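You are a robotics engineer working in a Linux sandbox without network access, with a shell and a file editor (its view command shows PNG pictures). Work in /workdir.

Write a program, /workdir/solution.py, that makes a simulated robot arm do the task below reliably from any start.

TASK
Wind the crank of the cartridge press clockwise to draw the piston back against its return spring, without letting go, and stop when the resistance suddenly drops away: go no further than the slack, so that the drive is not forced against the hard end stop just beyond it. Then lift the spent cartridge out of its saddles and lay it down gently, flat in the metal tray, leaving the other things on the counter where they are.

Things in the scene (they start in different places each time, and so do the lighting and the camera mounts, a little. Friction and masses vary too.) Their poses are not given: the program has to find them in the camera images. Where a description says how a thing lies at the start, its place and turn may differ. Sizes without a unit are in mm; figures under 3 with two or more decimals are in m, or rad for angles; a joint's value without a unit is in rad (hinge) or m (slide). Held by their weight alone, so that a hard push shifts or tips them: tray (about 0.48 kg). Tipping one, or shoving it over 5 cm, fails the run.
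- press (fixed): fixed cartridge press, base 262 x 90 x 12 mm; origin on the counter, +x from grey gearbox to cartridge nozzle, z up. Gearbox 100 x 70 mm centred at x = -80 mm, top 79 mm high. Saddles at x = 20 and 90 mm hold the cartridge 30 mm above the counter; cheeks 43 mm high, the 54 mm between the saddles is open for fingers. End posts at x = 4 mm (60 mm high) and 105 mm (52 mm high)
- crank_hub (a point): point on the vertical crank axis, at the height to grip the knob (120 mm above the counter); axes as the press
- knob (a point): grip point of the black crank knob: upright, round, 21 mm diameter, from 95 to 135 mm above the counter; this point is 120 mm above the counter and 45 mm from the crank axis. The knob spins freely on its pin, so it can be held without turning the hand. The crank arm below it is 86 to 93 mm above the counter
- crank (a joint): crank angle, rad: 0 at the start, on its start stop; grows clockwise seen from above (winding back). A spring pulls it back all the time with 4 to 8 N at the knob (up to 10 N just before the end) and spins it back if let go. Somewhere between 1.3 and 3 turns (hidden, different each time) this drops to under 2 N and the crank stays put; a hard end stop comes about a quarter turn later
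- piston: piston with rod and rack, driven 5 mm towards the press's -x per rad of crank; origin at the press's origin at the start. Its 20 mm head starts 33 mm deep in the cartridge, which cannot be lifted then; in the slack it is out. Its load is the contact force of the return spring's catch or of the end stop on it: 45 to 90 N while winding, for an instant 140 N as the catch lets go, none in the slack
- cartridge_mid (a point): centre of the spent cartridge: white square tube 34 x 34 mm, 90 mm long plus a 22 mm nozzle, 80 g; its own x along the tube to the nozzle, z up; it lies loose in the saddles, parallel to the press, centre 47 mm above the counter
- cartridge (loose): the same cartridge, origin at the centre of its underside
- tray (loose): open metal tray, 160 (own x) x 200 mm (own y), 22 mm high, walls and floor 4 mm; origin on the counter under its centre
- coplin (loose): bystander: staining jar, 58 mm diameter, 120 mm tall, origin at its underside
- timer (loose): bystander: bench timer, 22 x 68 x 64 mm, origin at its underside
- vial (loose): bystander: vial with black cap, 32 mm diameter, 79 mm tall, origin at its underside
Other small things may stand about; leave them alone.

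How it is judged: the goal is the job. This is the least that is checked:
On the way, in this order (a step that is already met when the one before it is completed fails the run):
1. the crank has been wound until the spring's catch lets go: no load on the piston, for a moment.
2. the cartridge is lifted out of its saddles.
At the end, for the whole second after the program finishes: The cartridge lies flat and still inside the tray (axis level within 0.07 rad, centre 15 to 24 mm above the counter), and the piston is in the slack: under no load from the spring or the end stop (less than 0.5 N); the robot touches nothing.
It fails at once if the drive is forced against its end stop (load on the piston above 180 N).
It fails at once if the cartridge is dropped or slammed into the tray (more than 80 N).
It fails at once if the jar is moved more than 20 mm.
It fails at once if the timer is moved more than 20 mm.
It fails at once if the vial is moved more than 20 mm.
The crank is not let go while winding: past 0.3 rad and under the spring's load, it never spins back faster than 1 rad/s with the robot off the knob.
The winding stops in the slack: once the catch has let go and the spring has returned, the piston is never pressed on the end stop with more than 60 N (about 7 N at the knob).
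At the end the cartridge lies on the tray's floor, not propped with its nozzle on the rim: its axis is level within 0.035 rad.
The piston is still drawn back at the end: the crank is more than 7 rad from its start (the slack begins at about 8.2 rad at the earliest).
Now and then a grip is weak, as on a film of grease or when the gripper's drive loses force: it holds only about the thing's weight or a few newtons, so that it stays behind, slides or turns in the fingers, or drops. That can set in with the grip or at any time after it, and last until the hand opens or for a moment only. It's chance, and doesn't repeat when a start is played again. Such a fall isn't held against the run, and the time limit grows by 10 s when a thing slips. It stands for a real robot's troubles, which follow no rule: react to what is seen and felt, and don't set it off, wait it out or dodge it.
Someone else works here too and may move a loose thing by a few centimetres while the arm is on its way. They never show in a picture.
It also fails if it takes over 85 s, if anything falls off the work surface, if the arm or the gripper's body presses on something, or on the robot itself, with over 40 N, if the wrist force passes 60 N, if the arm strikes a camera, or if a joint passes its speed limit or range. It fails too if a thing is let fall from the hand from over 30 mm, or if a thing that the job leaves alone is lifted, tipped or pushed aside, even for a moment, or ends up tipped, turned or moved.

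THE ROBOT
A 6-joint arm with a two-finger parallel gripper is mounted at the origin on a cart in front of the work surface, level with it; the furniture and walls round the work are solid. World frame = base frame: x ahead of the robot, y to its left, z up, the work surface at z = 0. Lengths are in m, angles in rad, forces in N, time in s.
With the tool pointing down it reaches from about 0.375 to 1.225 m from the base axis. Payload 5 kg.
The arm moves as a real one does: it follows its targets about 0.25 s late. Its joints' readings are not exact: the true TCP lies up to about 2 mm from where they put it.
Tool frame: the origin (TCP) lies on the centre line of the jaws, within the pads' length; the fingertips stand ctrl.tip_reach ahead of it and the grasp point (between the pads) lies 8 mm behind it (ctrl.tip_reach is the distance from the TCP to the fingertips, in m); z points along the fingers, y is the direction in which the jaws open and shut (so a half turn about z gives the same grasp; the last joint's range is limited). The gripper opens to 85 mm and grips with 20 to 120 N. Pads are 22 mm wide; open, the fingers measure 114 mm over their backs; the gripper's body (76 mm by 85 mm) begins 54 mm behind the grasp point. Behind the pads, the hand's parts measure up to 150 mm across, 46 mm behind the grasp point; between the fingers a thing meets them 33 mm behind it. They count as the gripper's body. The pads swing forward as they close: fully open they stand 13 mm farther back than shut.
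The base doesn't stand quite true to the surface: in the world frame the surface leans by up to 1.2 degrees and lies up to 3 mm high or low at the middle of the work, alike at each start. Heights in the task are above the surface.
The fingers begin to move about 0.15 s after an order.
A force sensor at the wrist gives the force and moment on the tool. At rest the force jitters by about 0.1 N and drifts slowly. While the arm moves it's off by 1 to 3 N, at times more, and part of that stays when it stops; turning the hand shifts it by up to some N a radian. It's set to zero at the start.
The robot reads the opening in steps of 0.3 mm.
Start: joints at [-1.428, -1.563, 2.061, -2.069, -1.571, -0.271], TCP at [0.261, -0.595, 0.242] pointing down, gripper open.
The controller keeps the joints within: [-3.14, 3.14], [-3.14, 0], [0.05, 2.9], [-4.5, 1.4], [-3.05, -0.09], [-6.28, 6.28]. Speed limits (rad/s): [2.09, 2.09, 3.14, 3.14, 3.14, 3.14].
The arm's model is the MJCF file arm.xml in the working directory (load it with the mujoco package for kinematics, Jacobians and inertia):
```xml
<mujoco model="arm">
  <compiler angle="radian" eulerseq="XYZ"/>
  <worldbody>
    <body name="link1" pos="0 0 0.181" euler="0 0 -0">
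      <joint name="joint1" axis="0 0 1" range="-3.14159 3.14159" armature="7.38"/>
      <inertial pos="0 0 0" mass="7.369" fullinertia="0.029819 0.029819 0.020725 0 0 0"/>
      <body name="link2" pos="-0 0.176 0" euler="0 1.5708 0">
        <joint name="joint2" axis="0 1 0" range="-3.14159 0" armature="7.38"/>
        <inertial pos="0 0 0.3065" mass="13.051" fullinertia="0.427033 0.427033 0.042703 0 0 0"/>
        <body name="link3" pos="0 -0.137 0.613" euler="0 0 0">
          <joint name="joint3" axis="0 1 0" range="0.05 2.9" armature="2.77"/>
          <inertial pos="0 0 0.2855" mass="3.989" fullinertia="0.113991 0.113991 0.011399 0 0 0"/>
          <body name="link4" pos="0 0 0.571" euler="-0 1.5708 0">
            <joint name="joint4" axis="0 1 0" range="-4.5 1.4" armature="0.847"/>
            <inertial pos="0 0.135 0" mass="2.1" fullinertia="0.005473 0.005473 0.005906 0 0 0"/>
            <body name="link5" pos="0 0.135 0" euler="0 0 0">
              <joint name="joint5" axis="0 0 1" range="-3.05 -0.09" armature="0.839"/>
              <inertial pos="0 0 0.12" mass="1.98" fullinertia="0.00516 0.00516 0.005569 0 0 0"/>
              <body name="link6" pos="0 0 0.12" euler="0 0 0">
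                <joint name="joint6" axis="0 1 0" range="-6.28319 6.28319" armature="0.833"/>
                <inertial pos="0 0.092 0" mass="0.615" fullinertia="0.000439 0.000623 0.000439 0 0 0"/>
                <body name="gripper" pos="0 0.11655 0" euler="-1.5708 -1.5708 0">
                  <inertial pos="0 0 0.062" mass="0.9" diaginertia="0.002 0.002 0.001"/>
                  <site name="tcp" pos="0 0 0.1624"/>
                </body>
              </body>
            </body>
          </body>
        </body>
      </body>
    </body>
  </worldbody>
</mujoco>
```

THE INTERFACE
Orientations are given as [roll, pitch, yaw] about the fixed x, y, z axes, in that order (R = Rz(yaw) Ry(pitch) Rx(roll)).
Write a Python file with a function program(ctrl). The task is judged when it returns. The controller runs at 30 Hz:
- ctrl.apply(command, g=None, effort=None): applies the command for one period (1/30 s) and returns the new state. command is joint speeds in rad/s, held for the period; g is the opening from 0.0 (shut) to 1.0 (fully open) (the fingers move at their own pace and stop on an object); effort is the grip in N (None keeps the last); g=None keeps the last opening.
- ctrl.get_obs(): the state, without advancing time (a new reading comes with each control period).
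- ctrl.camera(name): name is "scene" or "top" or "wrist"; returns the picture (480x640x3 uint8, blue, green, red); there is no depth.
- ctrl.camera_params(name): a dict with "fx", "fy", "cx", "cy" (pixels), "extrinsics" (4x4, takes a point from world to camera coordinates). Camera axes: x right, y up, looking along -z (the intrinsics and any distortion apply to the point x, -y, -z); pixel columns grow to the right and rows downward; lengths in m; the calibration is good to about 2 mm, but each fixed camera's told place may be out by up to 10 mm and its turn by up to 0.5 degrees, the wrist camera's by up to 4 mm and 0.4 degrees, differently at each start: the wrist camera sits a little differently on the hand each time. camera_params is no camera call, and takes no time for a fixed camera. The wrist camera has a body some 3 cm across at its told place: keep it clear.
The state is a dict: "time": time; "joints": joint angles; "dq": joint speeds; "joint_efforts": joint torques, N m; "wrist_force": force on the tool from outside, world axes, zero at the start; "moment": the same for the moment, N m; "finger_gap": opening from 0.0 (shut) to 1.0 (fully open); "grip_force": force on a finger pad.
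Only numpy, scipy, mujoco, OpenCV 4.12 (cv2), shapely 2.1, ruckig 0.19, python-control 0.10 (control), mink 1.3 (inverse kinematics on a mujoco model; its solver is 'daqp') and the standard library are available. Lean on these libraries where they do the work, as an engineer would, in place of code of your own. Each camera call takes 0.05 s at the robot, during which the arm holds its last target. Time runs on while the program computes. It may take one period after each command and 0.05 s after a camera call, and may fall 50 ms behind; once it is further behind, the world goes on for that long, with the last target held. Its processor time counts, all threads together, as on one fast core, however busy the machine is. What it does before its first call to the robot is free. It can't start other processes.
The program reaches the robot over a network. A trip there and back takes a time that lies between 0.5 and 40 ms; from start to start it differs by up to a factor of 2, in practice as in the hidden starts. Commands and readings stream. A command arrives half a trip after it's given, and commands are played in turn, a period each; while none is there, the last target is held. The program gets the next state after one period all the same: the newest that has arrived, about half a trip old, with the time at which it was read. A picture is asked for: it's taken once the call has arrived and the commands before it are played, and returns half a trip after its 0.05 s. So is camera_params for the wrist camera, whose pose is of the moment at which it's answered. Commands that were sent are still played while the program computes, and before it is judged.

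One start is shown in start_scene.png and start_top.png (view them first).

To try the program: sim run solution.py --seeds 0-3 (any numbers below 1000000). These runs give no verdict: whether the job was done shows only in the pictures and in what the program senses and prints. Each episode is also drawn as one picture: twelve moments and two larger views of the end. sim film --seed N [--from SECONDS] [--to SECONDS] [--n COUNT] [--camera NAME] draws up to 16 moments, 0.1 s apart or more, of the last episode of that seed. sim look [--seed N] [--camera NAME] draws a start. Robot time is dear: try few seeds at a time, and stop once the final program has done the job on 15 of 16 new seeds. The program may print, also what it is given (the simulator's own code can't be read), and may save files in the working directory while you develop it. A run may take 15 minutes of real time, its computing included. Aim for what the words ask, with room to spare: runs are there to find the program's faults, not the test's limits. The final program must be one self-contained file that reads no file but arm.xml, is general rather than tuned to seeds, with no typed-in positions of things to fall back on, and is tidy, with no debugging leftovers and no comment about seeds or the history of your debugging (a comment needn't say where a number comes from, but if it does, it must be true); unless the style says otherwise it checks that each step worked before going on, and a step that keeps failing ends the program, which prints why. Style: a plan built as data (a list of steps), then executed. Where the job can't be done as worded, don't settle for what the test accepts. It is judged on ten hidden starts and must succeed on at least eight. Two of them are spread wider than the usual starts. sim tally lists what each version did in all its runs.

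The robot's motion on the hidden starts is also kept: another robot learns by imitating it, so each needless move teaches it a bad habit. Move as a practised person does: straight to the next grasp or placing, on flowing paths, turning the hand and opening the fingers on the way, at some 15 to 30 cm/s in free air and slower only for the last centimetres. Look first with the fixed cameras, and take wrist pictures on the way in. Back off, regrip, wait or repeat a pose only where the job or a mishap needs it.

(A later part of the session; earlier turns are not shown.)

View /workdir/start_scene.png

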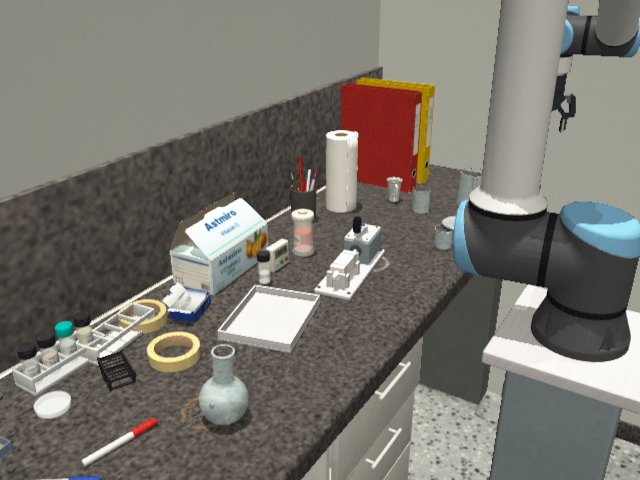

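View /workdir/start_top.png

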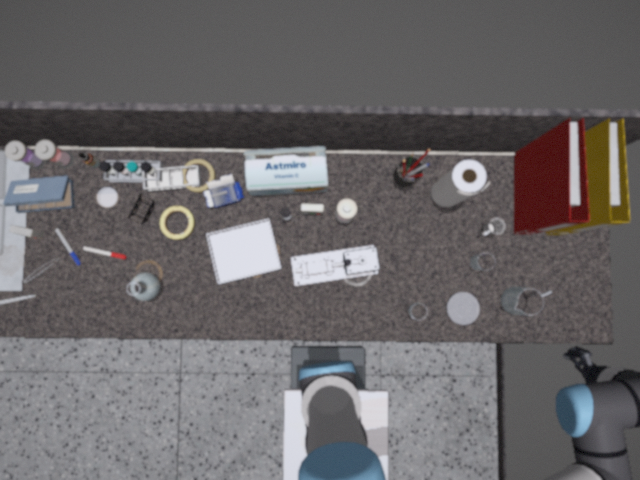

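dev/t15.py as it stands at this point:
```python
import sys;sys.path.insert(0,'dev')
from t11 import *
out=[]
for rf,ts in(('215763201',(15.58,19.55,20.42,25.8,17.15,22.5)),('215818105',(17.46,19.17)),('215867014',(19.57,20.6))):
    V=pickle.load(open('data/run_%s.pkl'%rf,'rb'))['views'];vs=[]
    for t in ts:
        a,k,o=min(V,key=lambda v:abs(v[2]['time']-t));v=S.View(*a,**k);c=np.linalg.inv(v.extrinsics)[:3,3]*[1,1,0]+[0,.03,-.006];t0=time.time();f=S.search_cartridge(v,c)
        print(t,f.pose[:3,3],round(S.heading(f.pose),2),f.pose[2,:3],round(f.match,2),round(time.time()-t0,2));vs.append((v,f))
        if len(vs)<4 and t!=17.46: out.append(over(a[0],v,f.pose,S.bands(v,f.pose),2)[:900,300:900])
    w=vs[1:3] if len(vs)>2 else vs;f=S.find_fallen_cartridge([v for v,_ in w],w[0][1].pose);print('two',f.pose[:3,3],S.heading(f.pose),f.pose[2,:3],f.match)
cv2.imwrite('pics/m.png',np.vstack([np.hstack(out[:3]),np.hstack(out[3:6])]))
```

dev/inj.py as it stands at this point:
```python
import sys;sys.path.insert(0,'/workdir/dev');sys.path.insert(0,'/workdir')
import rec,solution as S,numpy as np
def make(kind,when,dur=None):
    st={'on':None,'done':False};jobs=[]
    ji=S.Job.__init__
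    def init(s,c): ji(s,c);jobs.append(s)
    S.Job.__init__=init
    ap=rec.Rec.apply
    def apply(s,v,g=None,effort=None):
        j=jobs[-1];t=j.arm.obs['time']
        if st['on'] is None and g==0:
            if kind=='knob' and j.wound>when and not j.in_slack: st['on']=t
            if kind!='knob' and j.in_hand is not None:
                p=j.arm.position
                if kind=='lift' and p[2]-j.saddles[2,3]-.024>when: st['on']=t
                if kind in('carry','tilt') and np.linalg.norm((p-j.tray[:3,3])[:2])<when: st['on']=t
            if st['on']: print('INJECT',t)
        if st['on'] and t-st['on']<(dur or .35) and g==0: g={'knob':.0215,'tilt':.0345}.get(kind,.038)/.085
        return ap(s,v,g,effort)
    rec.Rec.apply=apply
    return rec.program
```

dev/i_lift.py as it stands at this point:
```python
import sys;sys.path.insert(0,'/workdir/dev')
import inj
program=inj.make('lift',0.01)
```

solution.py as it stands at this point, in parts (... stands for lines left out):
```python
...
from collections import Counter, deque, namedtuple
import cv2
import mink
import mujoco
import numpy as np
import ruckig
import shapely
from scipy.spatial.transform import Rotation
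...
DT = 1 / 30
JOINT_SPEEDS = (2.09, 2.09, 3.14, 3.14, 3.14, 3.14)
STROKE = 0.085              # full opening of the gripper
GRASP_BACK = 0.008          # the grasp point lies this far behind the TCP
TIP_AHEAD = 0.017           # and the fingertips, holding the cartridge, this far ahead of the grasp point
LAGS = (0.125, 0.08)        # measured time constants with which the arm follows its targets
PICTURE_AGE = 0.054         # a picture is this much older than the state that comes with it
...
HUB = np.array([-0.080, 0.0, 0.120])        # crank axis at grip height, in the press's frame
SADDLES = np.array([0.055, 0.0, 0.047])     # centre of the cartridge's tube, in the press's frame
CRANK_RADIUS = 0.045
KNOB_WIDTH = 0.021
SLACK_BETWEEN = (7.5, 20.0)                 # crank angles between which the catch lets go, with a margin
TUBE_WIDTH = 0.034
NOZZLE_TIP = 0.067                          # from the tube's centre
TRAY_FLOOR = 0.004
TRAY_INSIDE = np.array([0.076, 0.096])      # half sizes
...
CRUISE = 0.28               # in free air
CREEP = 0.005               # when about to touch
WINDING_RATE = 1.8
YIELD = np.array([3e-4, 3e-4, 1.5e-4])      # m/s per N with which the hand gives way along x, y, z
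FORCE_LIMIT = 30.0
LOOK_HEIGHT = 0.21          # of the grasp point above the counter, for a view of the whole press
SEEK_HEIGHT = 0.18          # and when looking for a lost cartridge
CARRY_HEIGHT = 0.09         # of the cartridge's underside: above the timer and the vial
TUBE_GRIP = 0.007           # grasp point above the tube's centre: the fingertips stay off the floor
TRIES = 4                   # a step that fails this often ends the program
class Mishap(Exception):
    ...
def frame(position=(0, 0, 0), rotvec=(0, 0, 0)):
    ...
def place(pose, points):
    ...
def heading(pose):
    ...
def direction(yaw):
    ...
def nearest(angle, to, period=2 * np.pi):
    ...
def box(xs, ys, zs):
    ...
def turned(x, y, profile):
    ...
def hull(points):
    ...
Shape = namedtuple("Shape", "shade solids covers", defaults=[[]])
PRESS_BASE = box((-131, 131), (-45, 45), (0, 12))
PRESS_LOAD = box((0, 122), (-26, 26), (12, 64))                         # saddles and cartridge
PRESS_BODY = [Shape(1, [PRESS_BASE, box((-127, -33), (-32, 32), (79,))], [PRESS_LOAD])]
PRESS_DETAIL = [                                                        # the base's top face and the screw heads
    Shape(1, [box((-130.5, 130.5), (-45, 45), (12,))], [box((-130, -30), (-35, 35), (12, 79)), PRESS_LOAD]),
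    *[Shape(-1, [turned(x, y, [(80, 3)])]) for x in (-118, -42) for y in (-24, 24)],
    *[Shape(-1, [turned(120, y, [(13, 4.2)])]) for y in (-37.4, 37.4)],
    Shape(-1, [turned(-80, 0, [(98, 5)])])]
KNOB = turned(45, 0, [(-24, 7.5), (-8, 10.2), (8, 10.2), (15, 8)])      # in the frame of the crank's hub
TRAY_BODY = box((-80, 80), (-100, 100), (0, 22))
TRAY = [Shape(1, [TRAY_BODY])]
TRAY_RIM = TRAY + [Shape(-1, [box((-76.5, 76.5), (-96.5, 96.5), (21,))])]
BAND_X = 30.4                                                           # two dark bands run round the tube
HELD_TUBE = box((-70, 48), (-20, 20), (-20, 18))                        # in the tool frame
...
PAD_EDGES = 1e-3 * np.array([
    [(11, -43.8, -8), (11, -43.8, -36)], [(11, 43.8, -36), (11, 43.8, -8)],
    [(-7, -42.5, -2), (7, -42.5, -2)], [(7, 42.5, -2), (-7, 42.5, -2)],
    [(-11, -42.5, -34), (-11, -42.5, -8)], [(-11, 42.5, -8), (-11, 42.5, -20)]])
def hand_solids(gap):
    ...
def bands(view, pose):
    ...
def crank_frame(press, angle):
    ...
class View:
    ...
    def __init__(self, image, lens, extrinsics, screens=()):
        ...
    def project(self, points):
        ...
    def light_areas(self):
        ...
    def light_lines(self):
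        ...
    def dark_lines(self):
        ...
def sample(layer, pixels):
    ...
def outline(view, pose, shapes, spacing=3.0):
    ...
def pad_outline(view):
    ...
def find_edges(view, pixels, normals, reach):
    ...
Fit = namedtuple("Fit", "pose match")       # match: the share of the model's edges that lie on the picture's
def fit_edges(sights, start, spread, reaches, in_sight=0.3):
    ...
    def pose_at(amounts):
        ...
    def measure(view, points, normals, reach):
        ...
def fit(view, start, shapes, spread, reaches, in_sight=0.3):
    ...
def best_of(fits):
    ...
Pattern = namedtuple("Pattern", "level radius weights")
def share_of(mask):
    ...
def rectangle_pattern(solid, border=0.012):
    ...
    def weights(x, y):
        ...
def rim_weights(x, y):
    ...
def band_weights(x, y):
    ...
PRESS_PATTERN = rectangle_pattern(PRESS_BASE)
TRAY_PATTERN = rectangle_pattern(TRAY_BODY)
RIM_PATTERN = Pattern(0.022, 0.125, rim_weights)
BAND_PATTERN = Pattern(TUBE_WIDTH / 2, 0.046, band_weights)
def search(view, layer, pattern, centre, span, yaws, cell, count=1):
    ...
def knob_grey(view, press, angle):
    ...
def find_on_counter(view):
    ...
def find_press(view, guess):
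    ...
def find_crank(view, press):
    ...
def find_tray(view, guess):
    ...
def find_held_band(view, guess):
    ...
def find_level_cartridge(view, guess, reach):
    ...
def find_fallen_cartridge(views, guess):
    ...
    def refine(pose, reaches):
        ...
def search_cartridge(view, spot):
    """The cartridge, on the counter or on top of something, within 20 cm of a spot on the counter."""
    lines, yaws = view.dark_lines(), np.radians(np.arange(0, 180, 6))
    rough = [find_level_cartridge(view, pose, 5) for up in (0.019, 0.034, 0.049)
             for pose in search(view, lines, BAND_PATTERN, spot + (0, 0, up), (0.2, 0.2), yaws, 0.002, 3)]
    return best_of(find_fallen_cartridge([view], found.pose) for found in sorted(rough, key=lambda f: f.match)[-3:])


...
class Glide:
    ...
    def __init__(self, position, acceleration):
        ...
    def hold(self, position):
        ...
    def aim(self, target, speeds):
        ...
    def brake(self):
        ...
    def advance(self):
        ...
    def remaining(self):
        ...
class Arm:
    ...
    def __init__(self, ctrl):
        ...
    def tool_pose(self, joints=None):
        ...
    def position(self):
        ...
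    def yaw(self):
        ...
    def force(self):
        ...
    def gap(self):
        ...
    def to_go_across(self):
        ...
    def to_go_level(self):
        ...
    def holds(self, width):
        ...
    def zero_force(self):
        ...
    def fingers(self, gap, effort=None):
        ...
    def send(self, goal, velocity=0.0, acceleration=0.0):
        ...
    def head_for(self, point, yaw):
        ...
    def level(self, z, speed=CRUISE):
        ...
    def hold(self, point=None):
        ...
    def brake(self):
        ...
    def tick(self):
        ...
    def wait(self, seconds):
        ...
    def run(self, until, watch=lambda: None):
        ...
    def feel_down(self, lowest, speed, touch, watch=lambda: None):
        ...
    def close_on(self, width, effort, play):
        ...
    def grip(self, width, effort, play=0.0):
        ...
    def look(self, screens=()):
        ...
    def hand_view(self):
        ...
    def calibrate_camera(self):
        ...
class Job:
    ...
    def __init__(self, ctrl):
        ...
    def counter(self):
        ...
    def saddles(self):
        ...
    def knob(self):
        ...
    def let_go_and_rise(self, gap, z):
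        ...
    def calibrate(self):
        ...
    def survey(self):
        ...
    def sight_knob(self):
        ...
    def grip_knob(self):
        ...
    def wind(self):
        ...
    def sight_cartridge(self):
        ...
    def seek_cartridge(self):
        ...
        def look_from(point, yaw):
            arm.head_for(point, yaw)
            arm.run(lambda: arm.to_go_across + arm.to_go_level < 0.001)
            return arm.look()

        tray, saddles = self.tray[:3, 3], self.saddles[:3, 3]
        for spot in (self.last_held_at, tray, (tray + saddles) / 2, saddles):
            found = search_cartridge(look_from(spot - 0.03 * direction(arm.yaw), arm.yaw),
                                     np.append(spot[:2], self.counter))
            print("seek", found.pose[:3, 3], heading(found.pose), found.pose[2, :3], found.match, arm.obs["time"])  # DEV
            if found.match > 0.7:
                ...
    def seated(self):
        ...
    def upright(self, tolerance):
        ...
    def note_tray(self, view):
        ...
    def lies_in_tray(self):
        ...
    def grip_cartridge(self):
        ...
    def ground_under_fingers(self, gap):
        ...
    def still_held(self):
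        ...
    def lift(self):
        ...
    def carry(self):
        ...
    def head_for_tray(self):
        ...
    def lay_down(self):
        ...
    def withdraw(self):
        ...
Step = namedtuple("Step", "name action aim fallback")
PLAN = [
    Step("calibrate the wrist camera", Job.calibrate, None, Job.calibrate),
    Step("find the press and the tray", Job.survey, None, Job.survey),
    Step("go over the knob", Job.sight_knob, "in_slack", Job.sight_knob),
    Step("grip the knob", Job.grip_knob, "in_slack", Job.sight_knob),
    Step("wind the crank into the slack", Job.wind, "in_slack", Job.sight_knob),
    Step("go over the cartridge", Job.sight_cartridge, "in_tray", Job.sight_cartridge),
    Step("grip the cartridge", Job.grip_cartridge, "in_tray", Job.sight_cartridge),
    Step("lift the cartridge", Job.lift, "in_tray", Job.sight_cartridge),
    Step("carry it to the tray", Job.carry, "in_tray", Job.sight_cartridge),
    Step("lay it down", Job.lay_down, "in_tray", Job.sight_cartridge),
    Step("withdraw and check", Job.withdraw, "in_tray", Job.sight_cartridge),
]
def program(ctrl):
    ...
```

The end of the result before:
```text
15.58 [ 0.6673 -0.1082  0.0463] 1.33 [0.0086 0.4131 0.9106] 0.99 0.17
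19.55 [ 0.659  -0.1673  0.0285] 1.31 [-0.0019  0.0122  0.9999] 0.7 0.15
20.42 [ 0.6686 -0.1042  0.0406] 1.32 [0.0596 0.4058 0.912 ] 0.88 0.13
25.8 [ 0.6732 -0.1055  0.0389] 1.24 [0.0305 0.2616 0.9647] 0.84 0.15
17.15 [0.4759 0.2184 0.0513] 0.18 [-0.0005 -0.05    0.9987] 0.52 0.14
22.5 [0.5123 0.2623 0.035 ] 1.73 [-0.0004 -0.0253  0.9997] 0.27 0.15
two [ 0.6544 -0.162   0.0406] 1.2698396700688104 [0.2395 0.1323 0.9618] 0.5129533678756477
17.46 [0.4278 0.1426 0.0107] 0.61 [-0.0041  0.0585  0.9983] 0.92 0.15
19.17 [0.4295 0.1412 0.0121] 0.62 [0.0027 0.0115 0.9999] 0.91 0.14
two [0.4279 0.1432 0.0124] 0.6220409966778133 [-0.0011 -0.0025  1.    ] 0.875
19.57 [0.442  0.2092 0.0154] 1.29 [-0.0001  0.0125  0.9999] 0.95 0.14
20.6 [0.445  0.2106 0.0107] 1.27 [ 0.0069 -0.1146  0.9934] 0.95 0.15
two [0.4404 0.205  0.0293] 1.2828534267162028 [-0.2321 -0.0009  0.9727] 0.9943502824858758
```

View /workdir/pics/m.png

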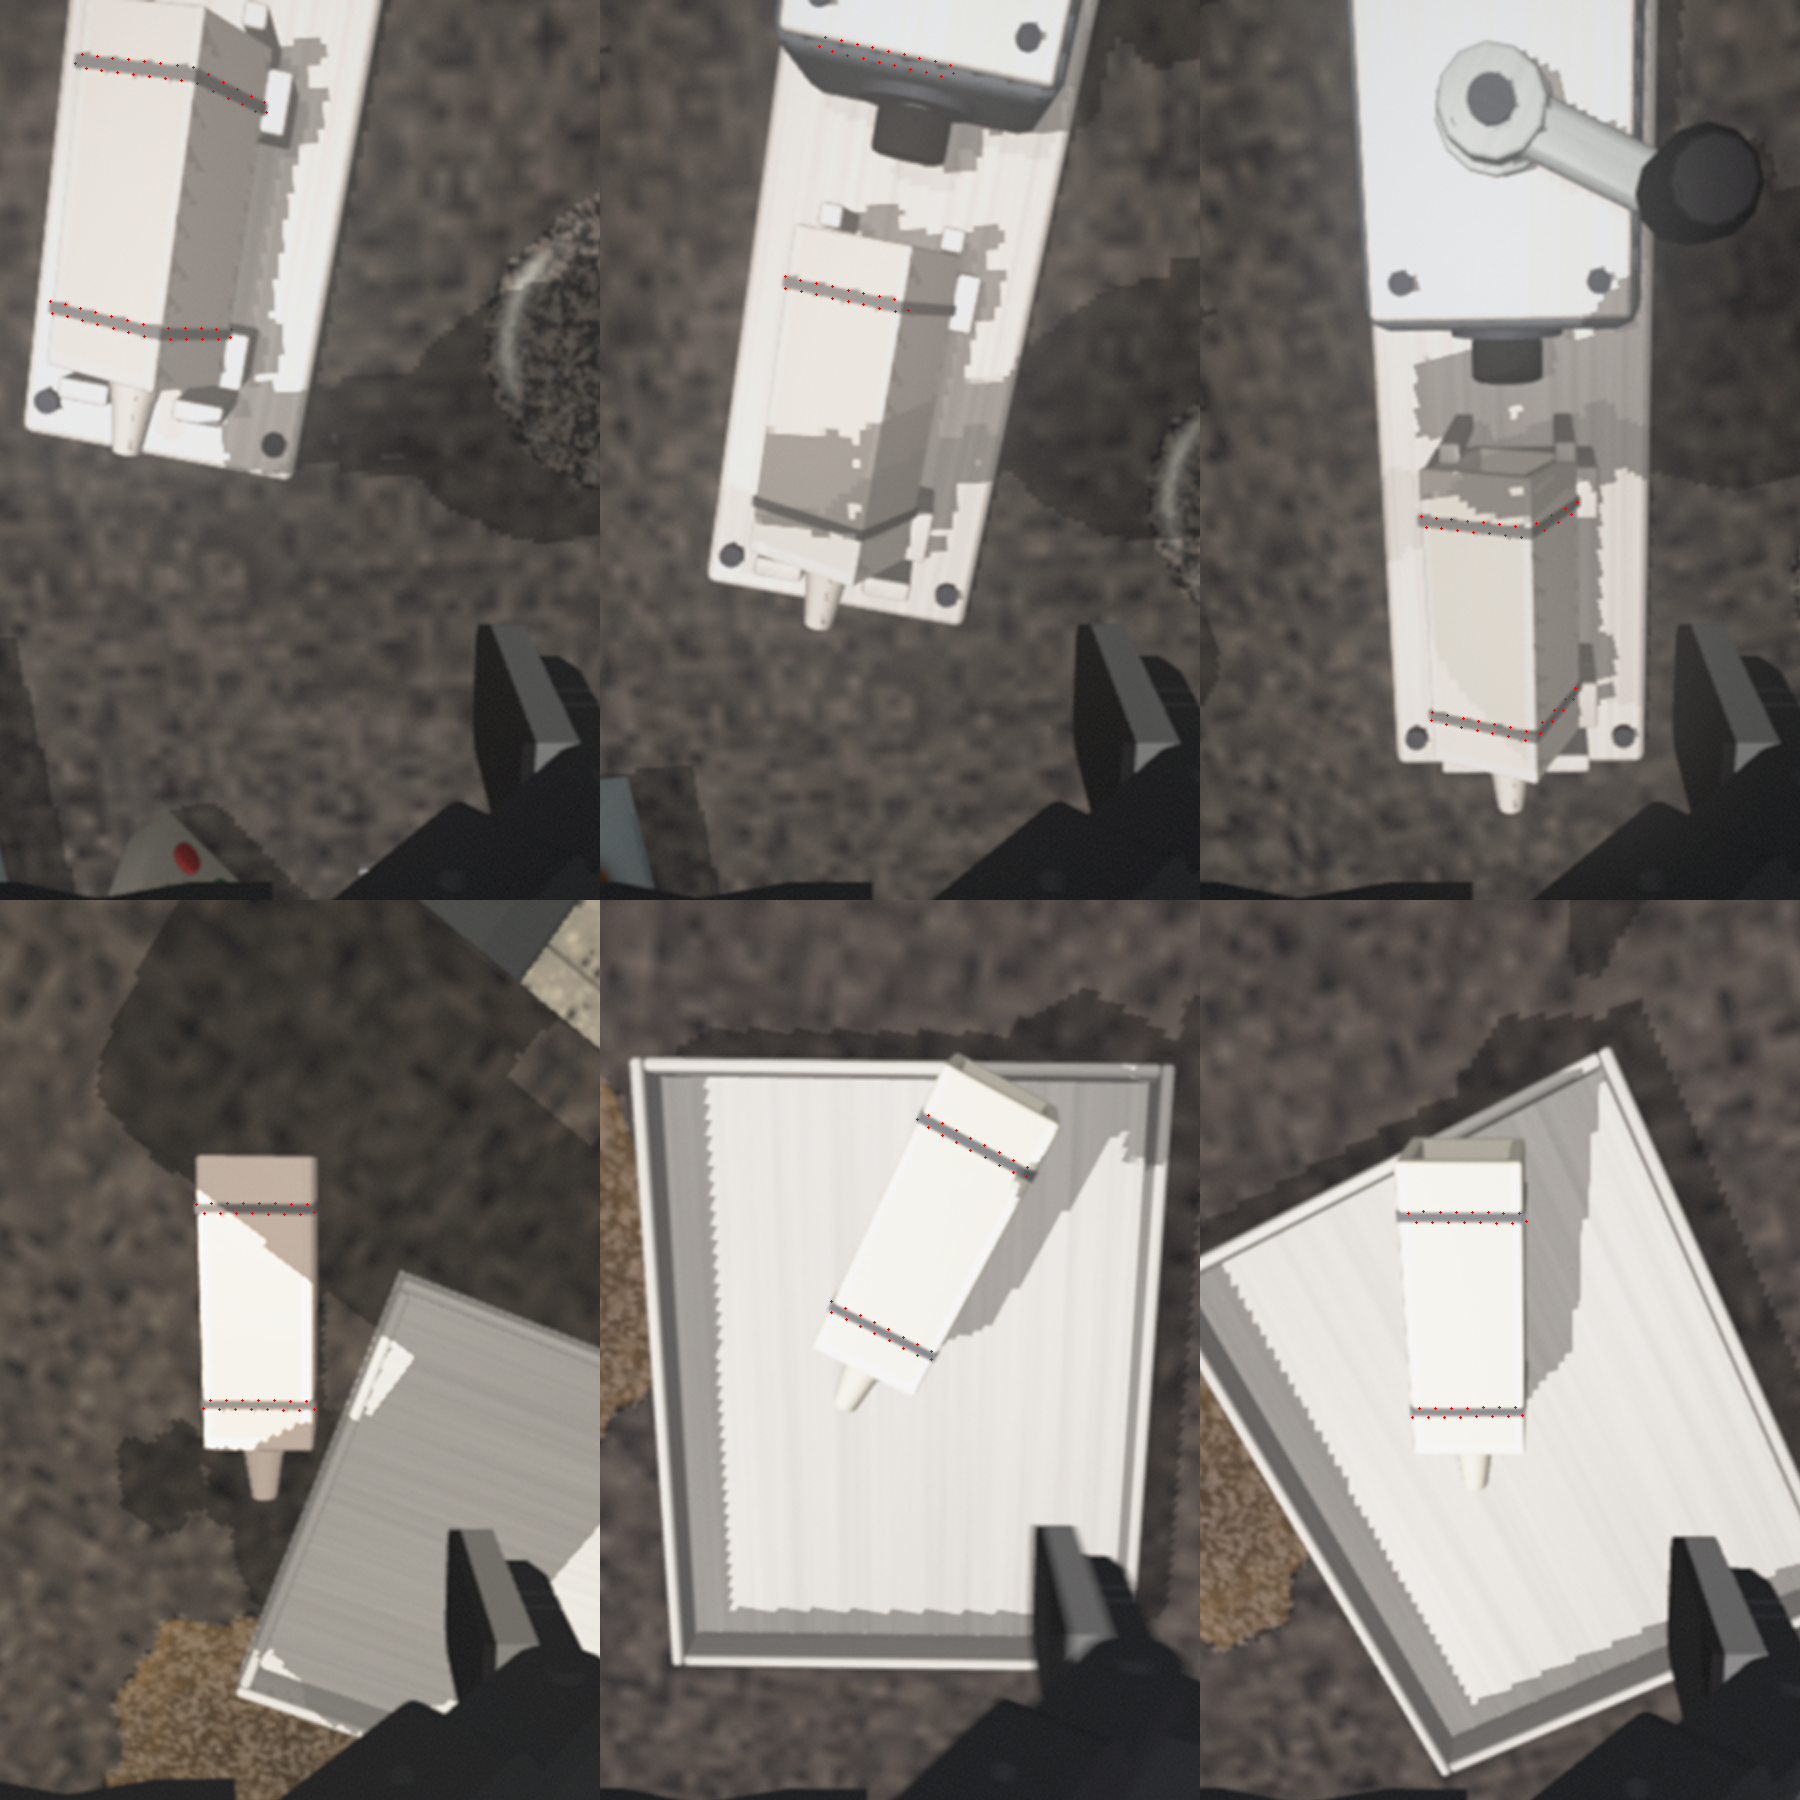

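```bash
cd /workdir; python - <<'E'
s=open('solution.py').read()
a='''    return best_of(find_fallen_cartridge([view], found.pose) for found in sorted(rough, key=lambda f: f.match)[-3:])
'''
assert a in s
s=s.replace(a,'''    # One band may have been paired with some other line, so the places a band's spacing away are tried too.
    return best_of(find_fallen_cartridge([view], found.pose @ frame((2e-3 * BAND_X * along, 0, 0)))
                   for found in sorted(rough, key=lambda found: found.match)[-3:] for along in (0, -1, 1))
''').replace("if found.match > 0.7:","if found.match > 0.75:")
open('solution.py','w').write(s)
E
python dev/t15.py
mk(){ printf "import sys;sys.path.insert(0,'/workdir/dev')\nimport inj\nprogram=inj.make($2)\n" > dev/i_$1.py; }
mk lift2 "'lift',0.03,0.1"; mk tilt "'tilt',0.3,0.1"
sim run dev/i_lift.py --seeds 9,12; sim run dev/i_lift2.py --seeds 13;  sim run dev/i_tilt.py --seeds 14
```

```text
15.58 [ 0.6672 -0.1082  0.0463] 1.32 [0.015  0.407  0.9133] 0.99 0.27
19.55 [ 0.6671 -0.1075  0.046 ] 1.33 [0.0127 0.4035 0.9149] 0.96 0.24
20.42 [ 0.6686 -0.1042  0.0406] 1.32 [0.0596 0.4058 0.912 ] 0.88 0.22
25.8 [ 0.6732 -0.1055  0.0389] 1.24 [0.0305 0.2616 0.9647] 0.84 0.25
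17.15 [0.4759 0.2184 0.0513] 0.18 [-0.0005 -0.05    0.9987] 0.52 0.25
22.5 [0.4763 0.2196 0.062 ] 0.12 [-0.0335  0.2548  0.9664] 0.52 0.25
two [ 0.6669 -0.1079  0.0477] 1.3264341331423801 [-0.0052 -0.9136  0.4066] 0.9571984435797666
17.46 [0.4278 0.1426 0.0107] 0.61 [-0.0041  0.0585  0.9983] 0.92 0.24
19.17 [0.4295 0.1412 0.0121] 0.62 [0.0027 0.0115 0.9999] 0.91 0.24
two [0.4279 0.1432 0.0124] 0.6220409966778133 [-0.0011 -0.0025  1.    ] 0.875
19.57 [0.442  0.2092 0.0154] 1.29 [-0.0001  0.0125  0.9999] 0.95 0.24
20.6 [0.445  0.2106 0.0107] 1.27 [ 0.0069 -0.1146  0.9934] 0.95 0.24
two [0.4404 0.205  0.0293] 1.2828534267162028 [-0.2321 -0.0009  0.9727] 0.9943502824858758
seed 9: ran (33.16 s, 1.1 s of it while the program computed)
  peaks (forces smoothed over 0.04 s; joint_speed as a share of its limit): {'wrist_N': 13.28, 'joint_speed': 0.27}; upsets: ['tray was moved 22 mm at 14.6 s']
  printed:
    top 0.9886363636363636 0.8717948717948718
    press [ 0.6524 -0.1583 -0.008 ] [-0.0042 -0.0073] 0.970954356846473 0.005199262623201584 0.5813953488372093 2.65
    drop 11.107499999999977 8.000307219254937 11.542055198977383 10.2833
    wound 11.489999999999975 0.5651746113729489 [-0.4986  0.9327  0.3773] 10.75
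    cart [-0.5745 -0.7404  1.4162] 0.8823529411764706
    gripped 0.024348343335094204 [ 0.9079  0.4826 -6.367 ] [ 0.136  -0.3767  0.6841] 13.1833
    INJECT 13.5833
    14.2 s, 'carry it to the tray' failed: the cartridge slipped out of the fingers
    seek [ 0.5934 -0.0676  0.0216] 2.8976918333501454 [-0.0005 -0.12    0.9928] 0.631578947368421 15.6167
    seek [0.413  0.2133 0.0437] 0.12248082087141586 [-0.0348  0.2871  0.9573] 0.46236559139784944 17.25
    seek [0.5762 0.1319 0.0525] 1.750865490675224 [ 0.001  -0.0303  0.9995] 0.4606741573033708 18.5667
    seek [ 0.6697 -0.1065  0.0536] 1.194862647744938 [ 0.0007 -0.0042  1.    ] 0.9108910891089109 20.0083
    seek2 [ 0.6712 -0.1028  0.0533] 1.1980016567178615 [ 0.2871 -0.007   0.9579] 0.9595959595959596 21.7417
    gripped 0.02438618157012363 [4.4162 0.8499 3.2545] [-0.04   -0.2187  0.8196] 26.375
    tray [ 0.51    0.2109 -0.0014] [-20.6025 -10.7899   6.6424] 0.994059405940594 28.3417
    hand [-0.4891 -2.2184  1.835 ] 0.8602150537634409
    touch True 10.004026231635564 [-0.5076  0.8385  6.8524] 30.7417
    final [ 1.1131  3.5438 -1.5983] 0.9690721649484536
    tray [ 0.51    0.2109 -0.0009] [ 0.0577 -0.0362  0.5088] 0.9790322580645161 31.775
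    ends [  0.7544 -63.6637  18.8929   2.7305  70.3217  18.8929]
    Done: the crank is in the slack and the cartridge lies flat in the tray.
    /workdir/data/run_216097816.pkl
seed 12: ran (37.62 s, 1.28 s of it while the program computed)
  peaks (forces smoothed over 0.04 s; joint_speed as a share of its limit): {'wrist_N': 20.66, 'joint_speed': 0.29}
  printed:
    top 1.0 0.9743589743589743
    press [ 0.4618 -0.093  -0.0068] [-0.0087 -0.0087] 0.984 0.0024063802365161813 0.6818181818181818 2.525
    drop 14.647499999999965 9.062937074621537 13.056652008464887 12.0917
    wound 15.029999999999964 0.6982656702361093 [0.4607 0.2783 0.3987] 12.5583
    cart [-0.4043  0.5353  0.8868] 0.9509803921568627
    gripped 0.024316752261589976 [ 1.3403  0.8925 -5.8341] [-0.0612 -0.2779  0.2956] 15.1833
    INJECT 15.5833
    16.2 s, 'carry it to the tray' failed: the cartridge slipped out of the fingers
    seek [0.4853 0.0193 0.046 ] 1.388149350869174 [-0.0033  0.4123  0.9111] 0.5714285714285714 17.6167
    seek [0.521  0.1616 0.0573] 1.596815796829627 [-0.0245 -0.2842  0.9585] 0.4896421845574388 19.1833
    seek [0.591  0.1951 0.0124] 0.03532533911460788 [0.0043 0.141  0.99  ] 0.28860028860028863 20.4333
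    seek [ 0.4746 -0.0392  0.0463] 1.3883936521896256 [0.0074 0.4038 0.9148] 0.992 21.7833
    seek2 [ 0.4747 -0.0396  0.0478] 1.3846643267447685 [-0.0023 -0.9184  0.3956] 0.9770992366412213 23.125
    28.1 s, 'grip the cartridge' failed: the fingers did not close on it
    seek [ 0.4711 -0.039   0.0411] 1.3521619108458662 [ 0.005  -0.0461  0.9989] 0.9578947368421052 29.3583
    gripped 0.02426876303705299 [ 1.9545  1.72   -8.1998] [-0.1442 -0.2509  0.5125] 31.4417
    tray [ 0.4939  0.2758 -0.0014] [-3.6735  0.0504  5.4071] 0.9881656804733728 33.3083
    hand [-0.6247 -0.7248  1.8398] 0.8461538461538461
    touch True -1.930934851204425 [-3.7214 -0.9618 16.2367] 35.175
    final [ 1.1774  0.1658 -0.5265] 0.9489795918367347
    tray [ 0.4938  0.2755 -0.0006] [-0.0715 -0.2739  0.8562] 0.92018779342723 36.2417
    ends [  1.4451 -66.5179  19.6173   1.2997  67.482   19.6173]
    Done: the crank is in the slack and the cartridge lies flat in the tray.
    /workdir/data/run_216098045.pkl
seed 9 drawn, picture: /workdir/pics/film_42_9.png
seed 12 drawn, picture: /workdir/pics/film_42_12.png
2 run
seed 13: ran (39.14 s, 3.68 s of it while the program computed)
  peaks (forces smoothed over 0.04 s; joint_speed as a share of its limit): {'wrist_N': 15.81, 'joint_speed': 0.31}; upsets: ['tray was moved 32 mm at 15.7 s']
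  printed:
    top 0.9058823529411765 0.9240506329113924
    press [ 0.4715  0.0163 -0.0048] [-0.0021 -0.0055] 0.983402489626556 0.0025396631812191206 0.6666666666666666 2.9083
    drop 17.46749999999995 9.412886056744027 13.663400541779977 14.0083
    wound 17.849999999999948 0.2344911302263312 [-0.6718  0.7302  0.2606] 14.475
    cart [ 1.2491 -0.462  -0.5627] 0.9607843137254902
    gripped 0.024375044904939948 [ 1.3118  0.424  -5.4229] [0.4619 0.2111 0.4838] 16.9083
    INJECT 17.4417
    17.8 s, 'carry it to the tray' failed: the cartridge slipped out of the fingers
    seek [0.483  0.1382 0.006 ] 1.3962290098975827 [ 0.0161 -0.3653  0.9308] 0.7105263157894737 19.2417
    seek [0.5181 0.2941 0.0388] -0.013673620068643587 [-0.0035  0.0308  0.9995] 0.3870967741935484 20.5917
    seek [0.5306 0.3166 0.0057] 3.1406024291455905 [-0.0239 -0.3006  0.9534] 0.527027027027027 21.7083
    seek [0.4742 0.0873 0.0157] 1.506770967981439 [ 0.0407 -0.3862  0.9215] 0.6 22.9417
    22.9 s, 'go over the cartridge' failed: the cartridge is nowhere to be seen
    seek [0.4796 0.14   0.0015] 1.4414494315637778 [-0.     -0.1622  0.9868] 0.7341772151898734 23.8167
    seek [0.5146 0.3003 0.0533] -0.06931365882595265 [-0.0016  0.0799  0.9968] 0.41237113402061853 25.2917
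    seek [ 0.483   0.1178 -0.0043] 2.3730537617943153 [-0.0021  0.1375  0.9905] 0.5444444444444444 26.4167
    seek [0.4753 0.0873 0.0158] 1.4709782742937412 [ 0.0595 -0.4956  0.8665] 0.5576923076923077 27.6583
    27.7 s, 'go over the cartridge' failed: the cartridge is nowhere to be seen
    seek [0.4797 0.1397 0.0016] 1.4403376908399899 [-0.0003 -0.1682  0.9858] 0.7468354430379747 28.525
    seek [0.5167 0.2753 0.0407] 3.0841638837554974 [-0.0043 -0.1624  0.9867] 0.42857142857142855 30.025
    seek [0.5312 0.3168 0.004 ] -3.1399989341824384 [-0.026  -0.2856  0.958 ] 0.5135135135135135 31.1417
    seek [0.4741 0.0856 0.022 ] 1.579089840710613 [ 0.0025 -0.1303  0.9915] 0.5581395348837209 32.3583
    32.4 s, 'go over the cartridge' failed: the cartridge is nowhere to be seen
    seek [0.4794 0.14   0.0014] 1.4407937348286088 [-0.0004 -0.1512  0.9885] 0.7341772151898734 33.225
    seek [0.5176 0.2877 0.0404] -0.02580734520401609 [ 0.0006 -0.0178  0.9998] 0.4791666666666667 34.7083
    seek [ 0.4828  0.1177 -0.0045] 2.372105969599268 [-0.0021  0.1373  0.9905] 0.5333333333333333 35.85
    seek [0.4752 0.0874 0.0156] 1.4738292783961602 [ 0.0612 -0.4935  0.8676] 0.5523809523809524 37.05
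    37.0 s, 'go over the cartridge' failed: the cartridge is nowhere to be seen
    Giving up: 'go over the cartridge' failed 4 times.
    /workdir/data/run_216164112.pkl
seed 13 drawn, picture: /workdir/pics/film_43_13.png
1 run
seed 14: ran (20.82 s, 0.13 s of it while the program computed)
  peaks (forces smoothed over 0.04 s; joint_speed as a share of its limit): {'wrist_N': 15.42, 'joint_speed': 0.27}
  printed:
    top 0.9873417721518988 0.7215189873417721
    press [ 0.5418 -0.0148 -0.0052] [-0.0064 -0.008 ] 0.97265625 0.00027912368704918755 0.6666666666666666 2.875
    drop 11.767499999999973 8.270802222587363 11.838192468423495 10.875
    wound 12.149999999999972 0.7790979169427276 [-0.2294  1.69    0.5192] 11.3417
    cart [-0.0018 -0.602   0.3574] 0.9326923076923077
    gripped 0.02440915976635647 [ 0.671   0.2724 -4.0651] [ 0.0057 -0.5457  0.4772] 13.7083
    INJECT 13.7083
    tray [ 0.5525  0.265  -0.0012] [ 1.964  -3.4328  4.0725] 0.9900990099009901 15.2833
    hand [-0.1162  0.0292 14.1586] 0.9489795918367347
    touch True 12.890649699273302 [-1.5692 -0.7541  9.8734] 18.4167
    final [ 1.6871  0.421  -1.7888] 1.0
    tray [ 0.5525  0.2658 -0.0008] [-0.0147  0.8423  0.3292] 0.9509954058192955 19.45
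    ends [  1.87   -67.4492  18.882    1.4719  66.5502  18.882 ]
    Done: the crank is in the slack and the cartridge lies flat in the tray.
    /workdir/data/run_216201040.pkl
seed 14 drawn, picture: /workdir/pics/film_44_14.png
1 run
```

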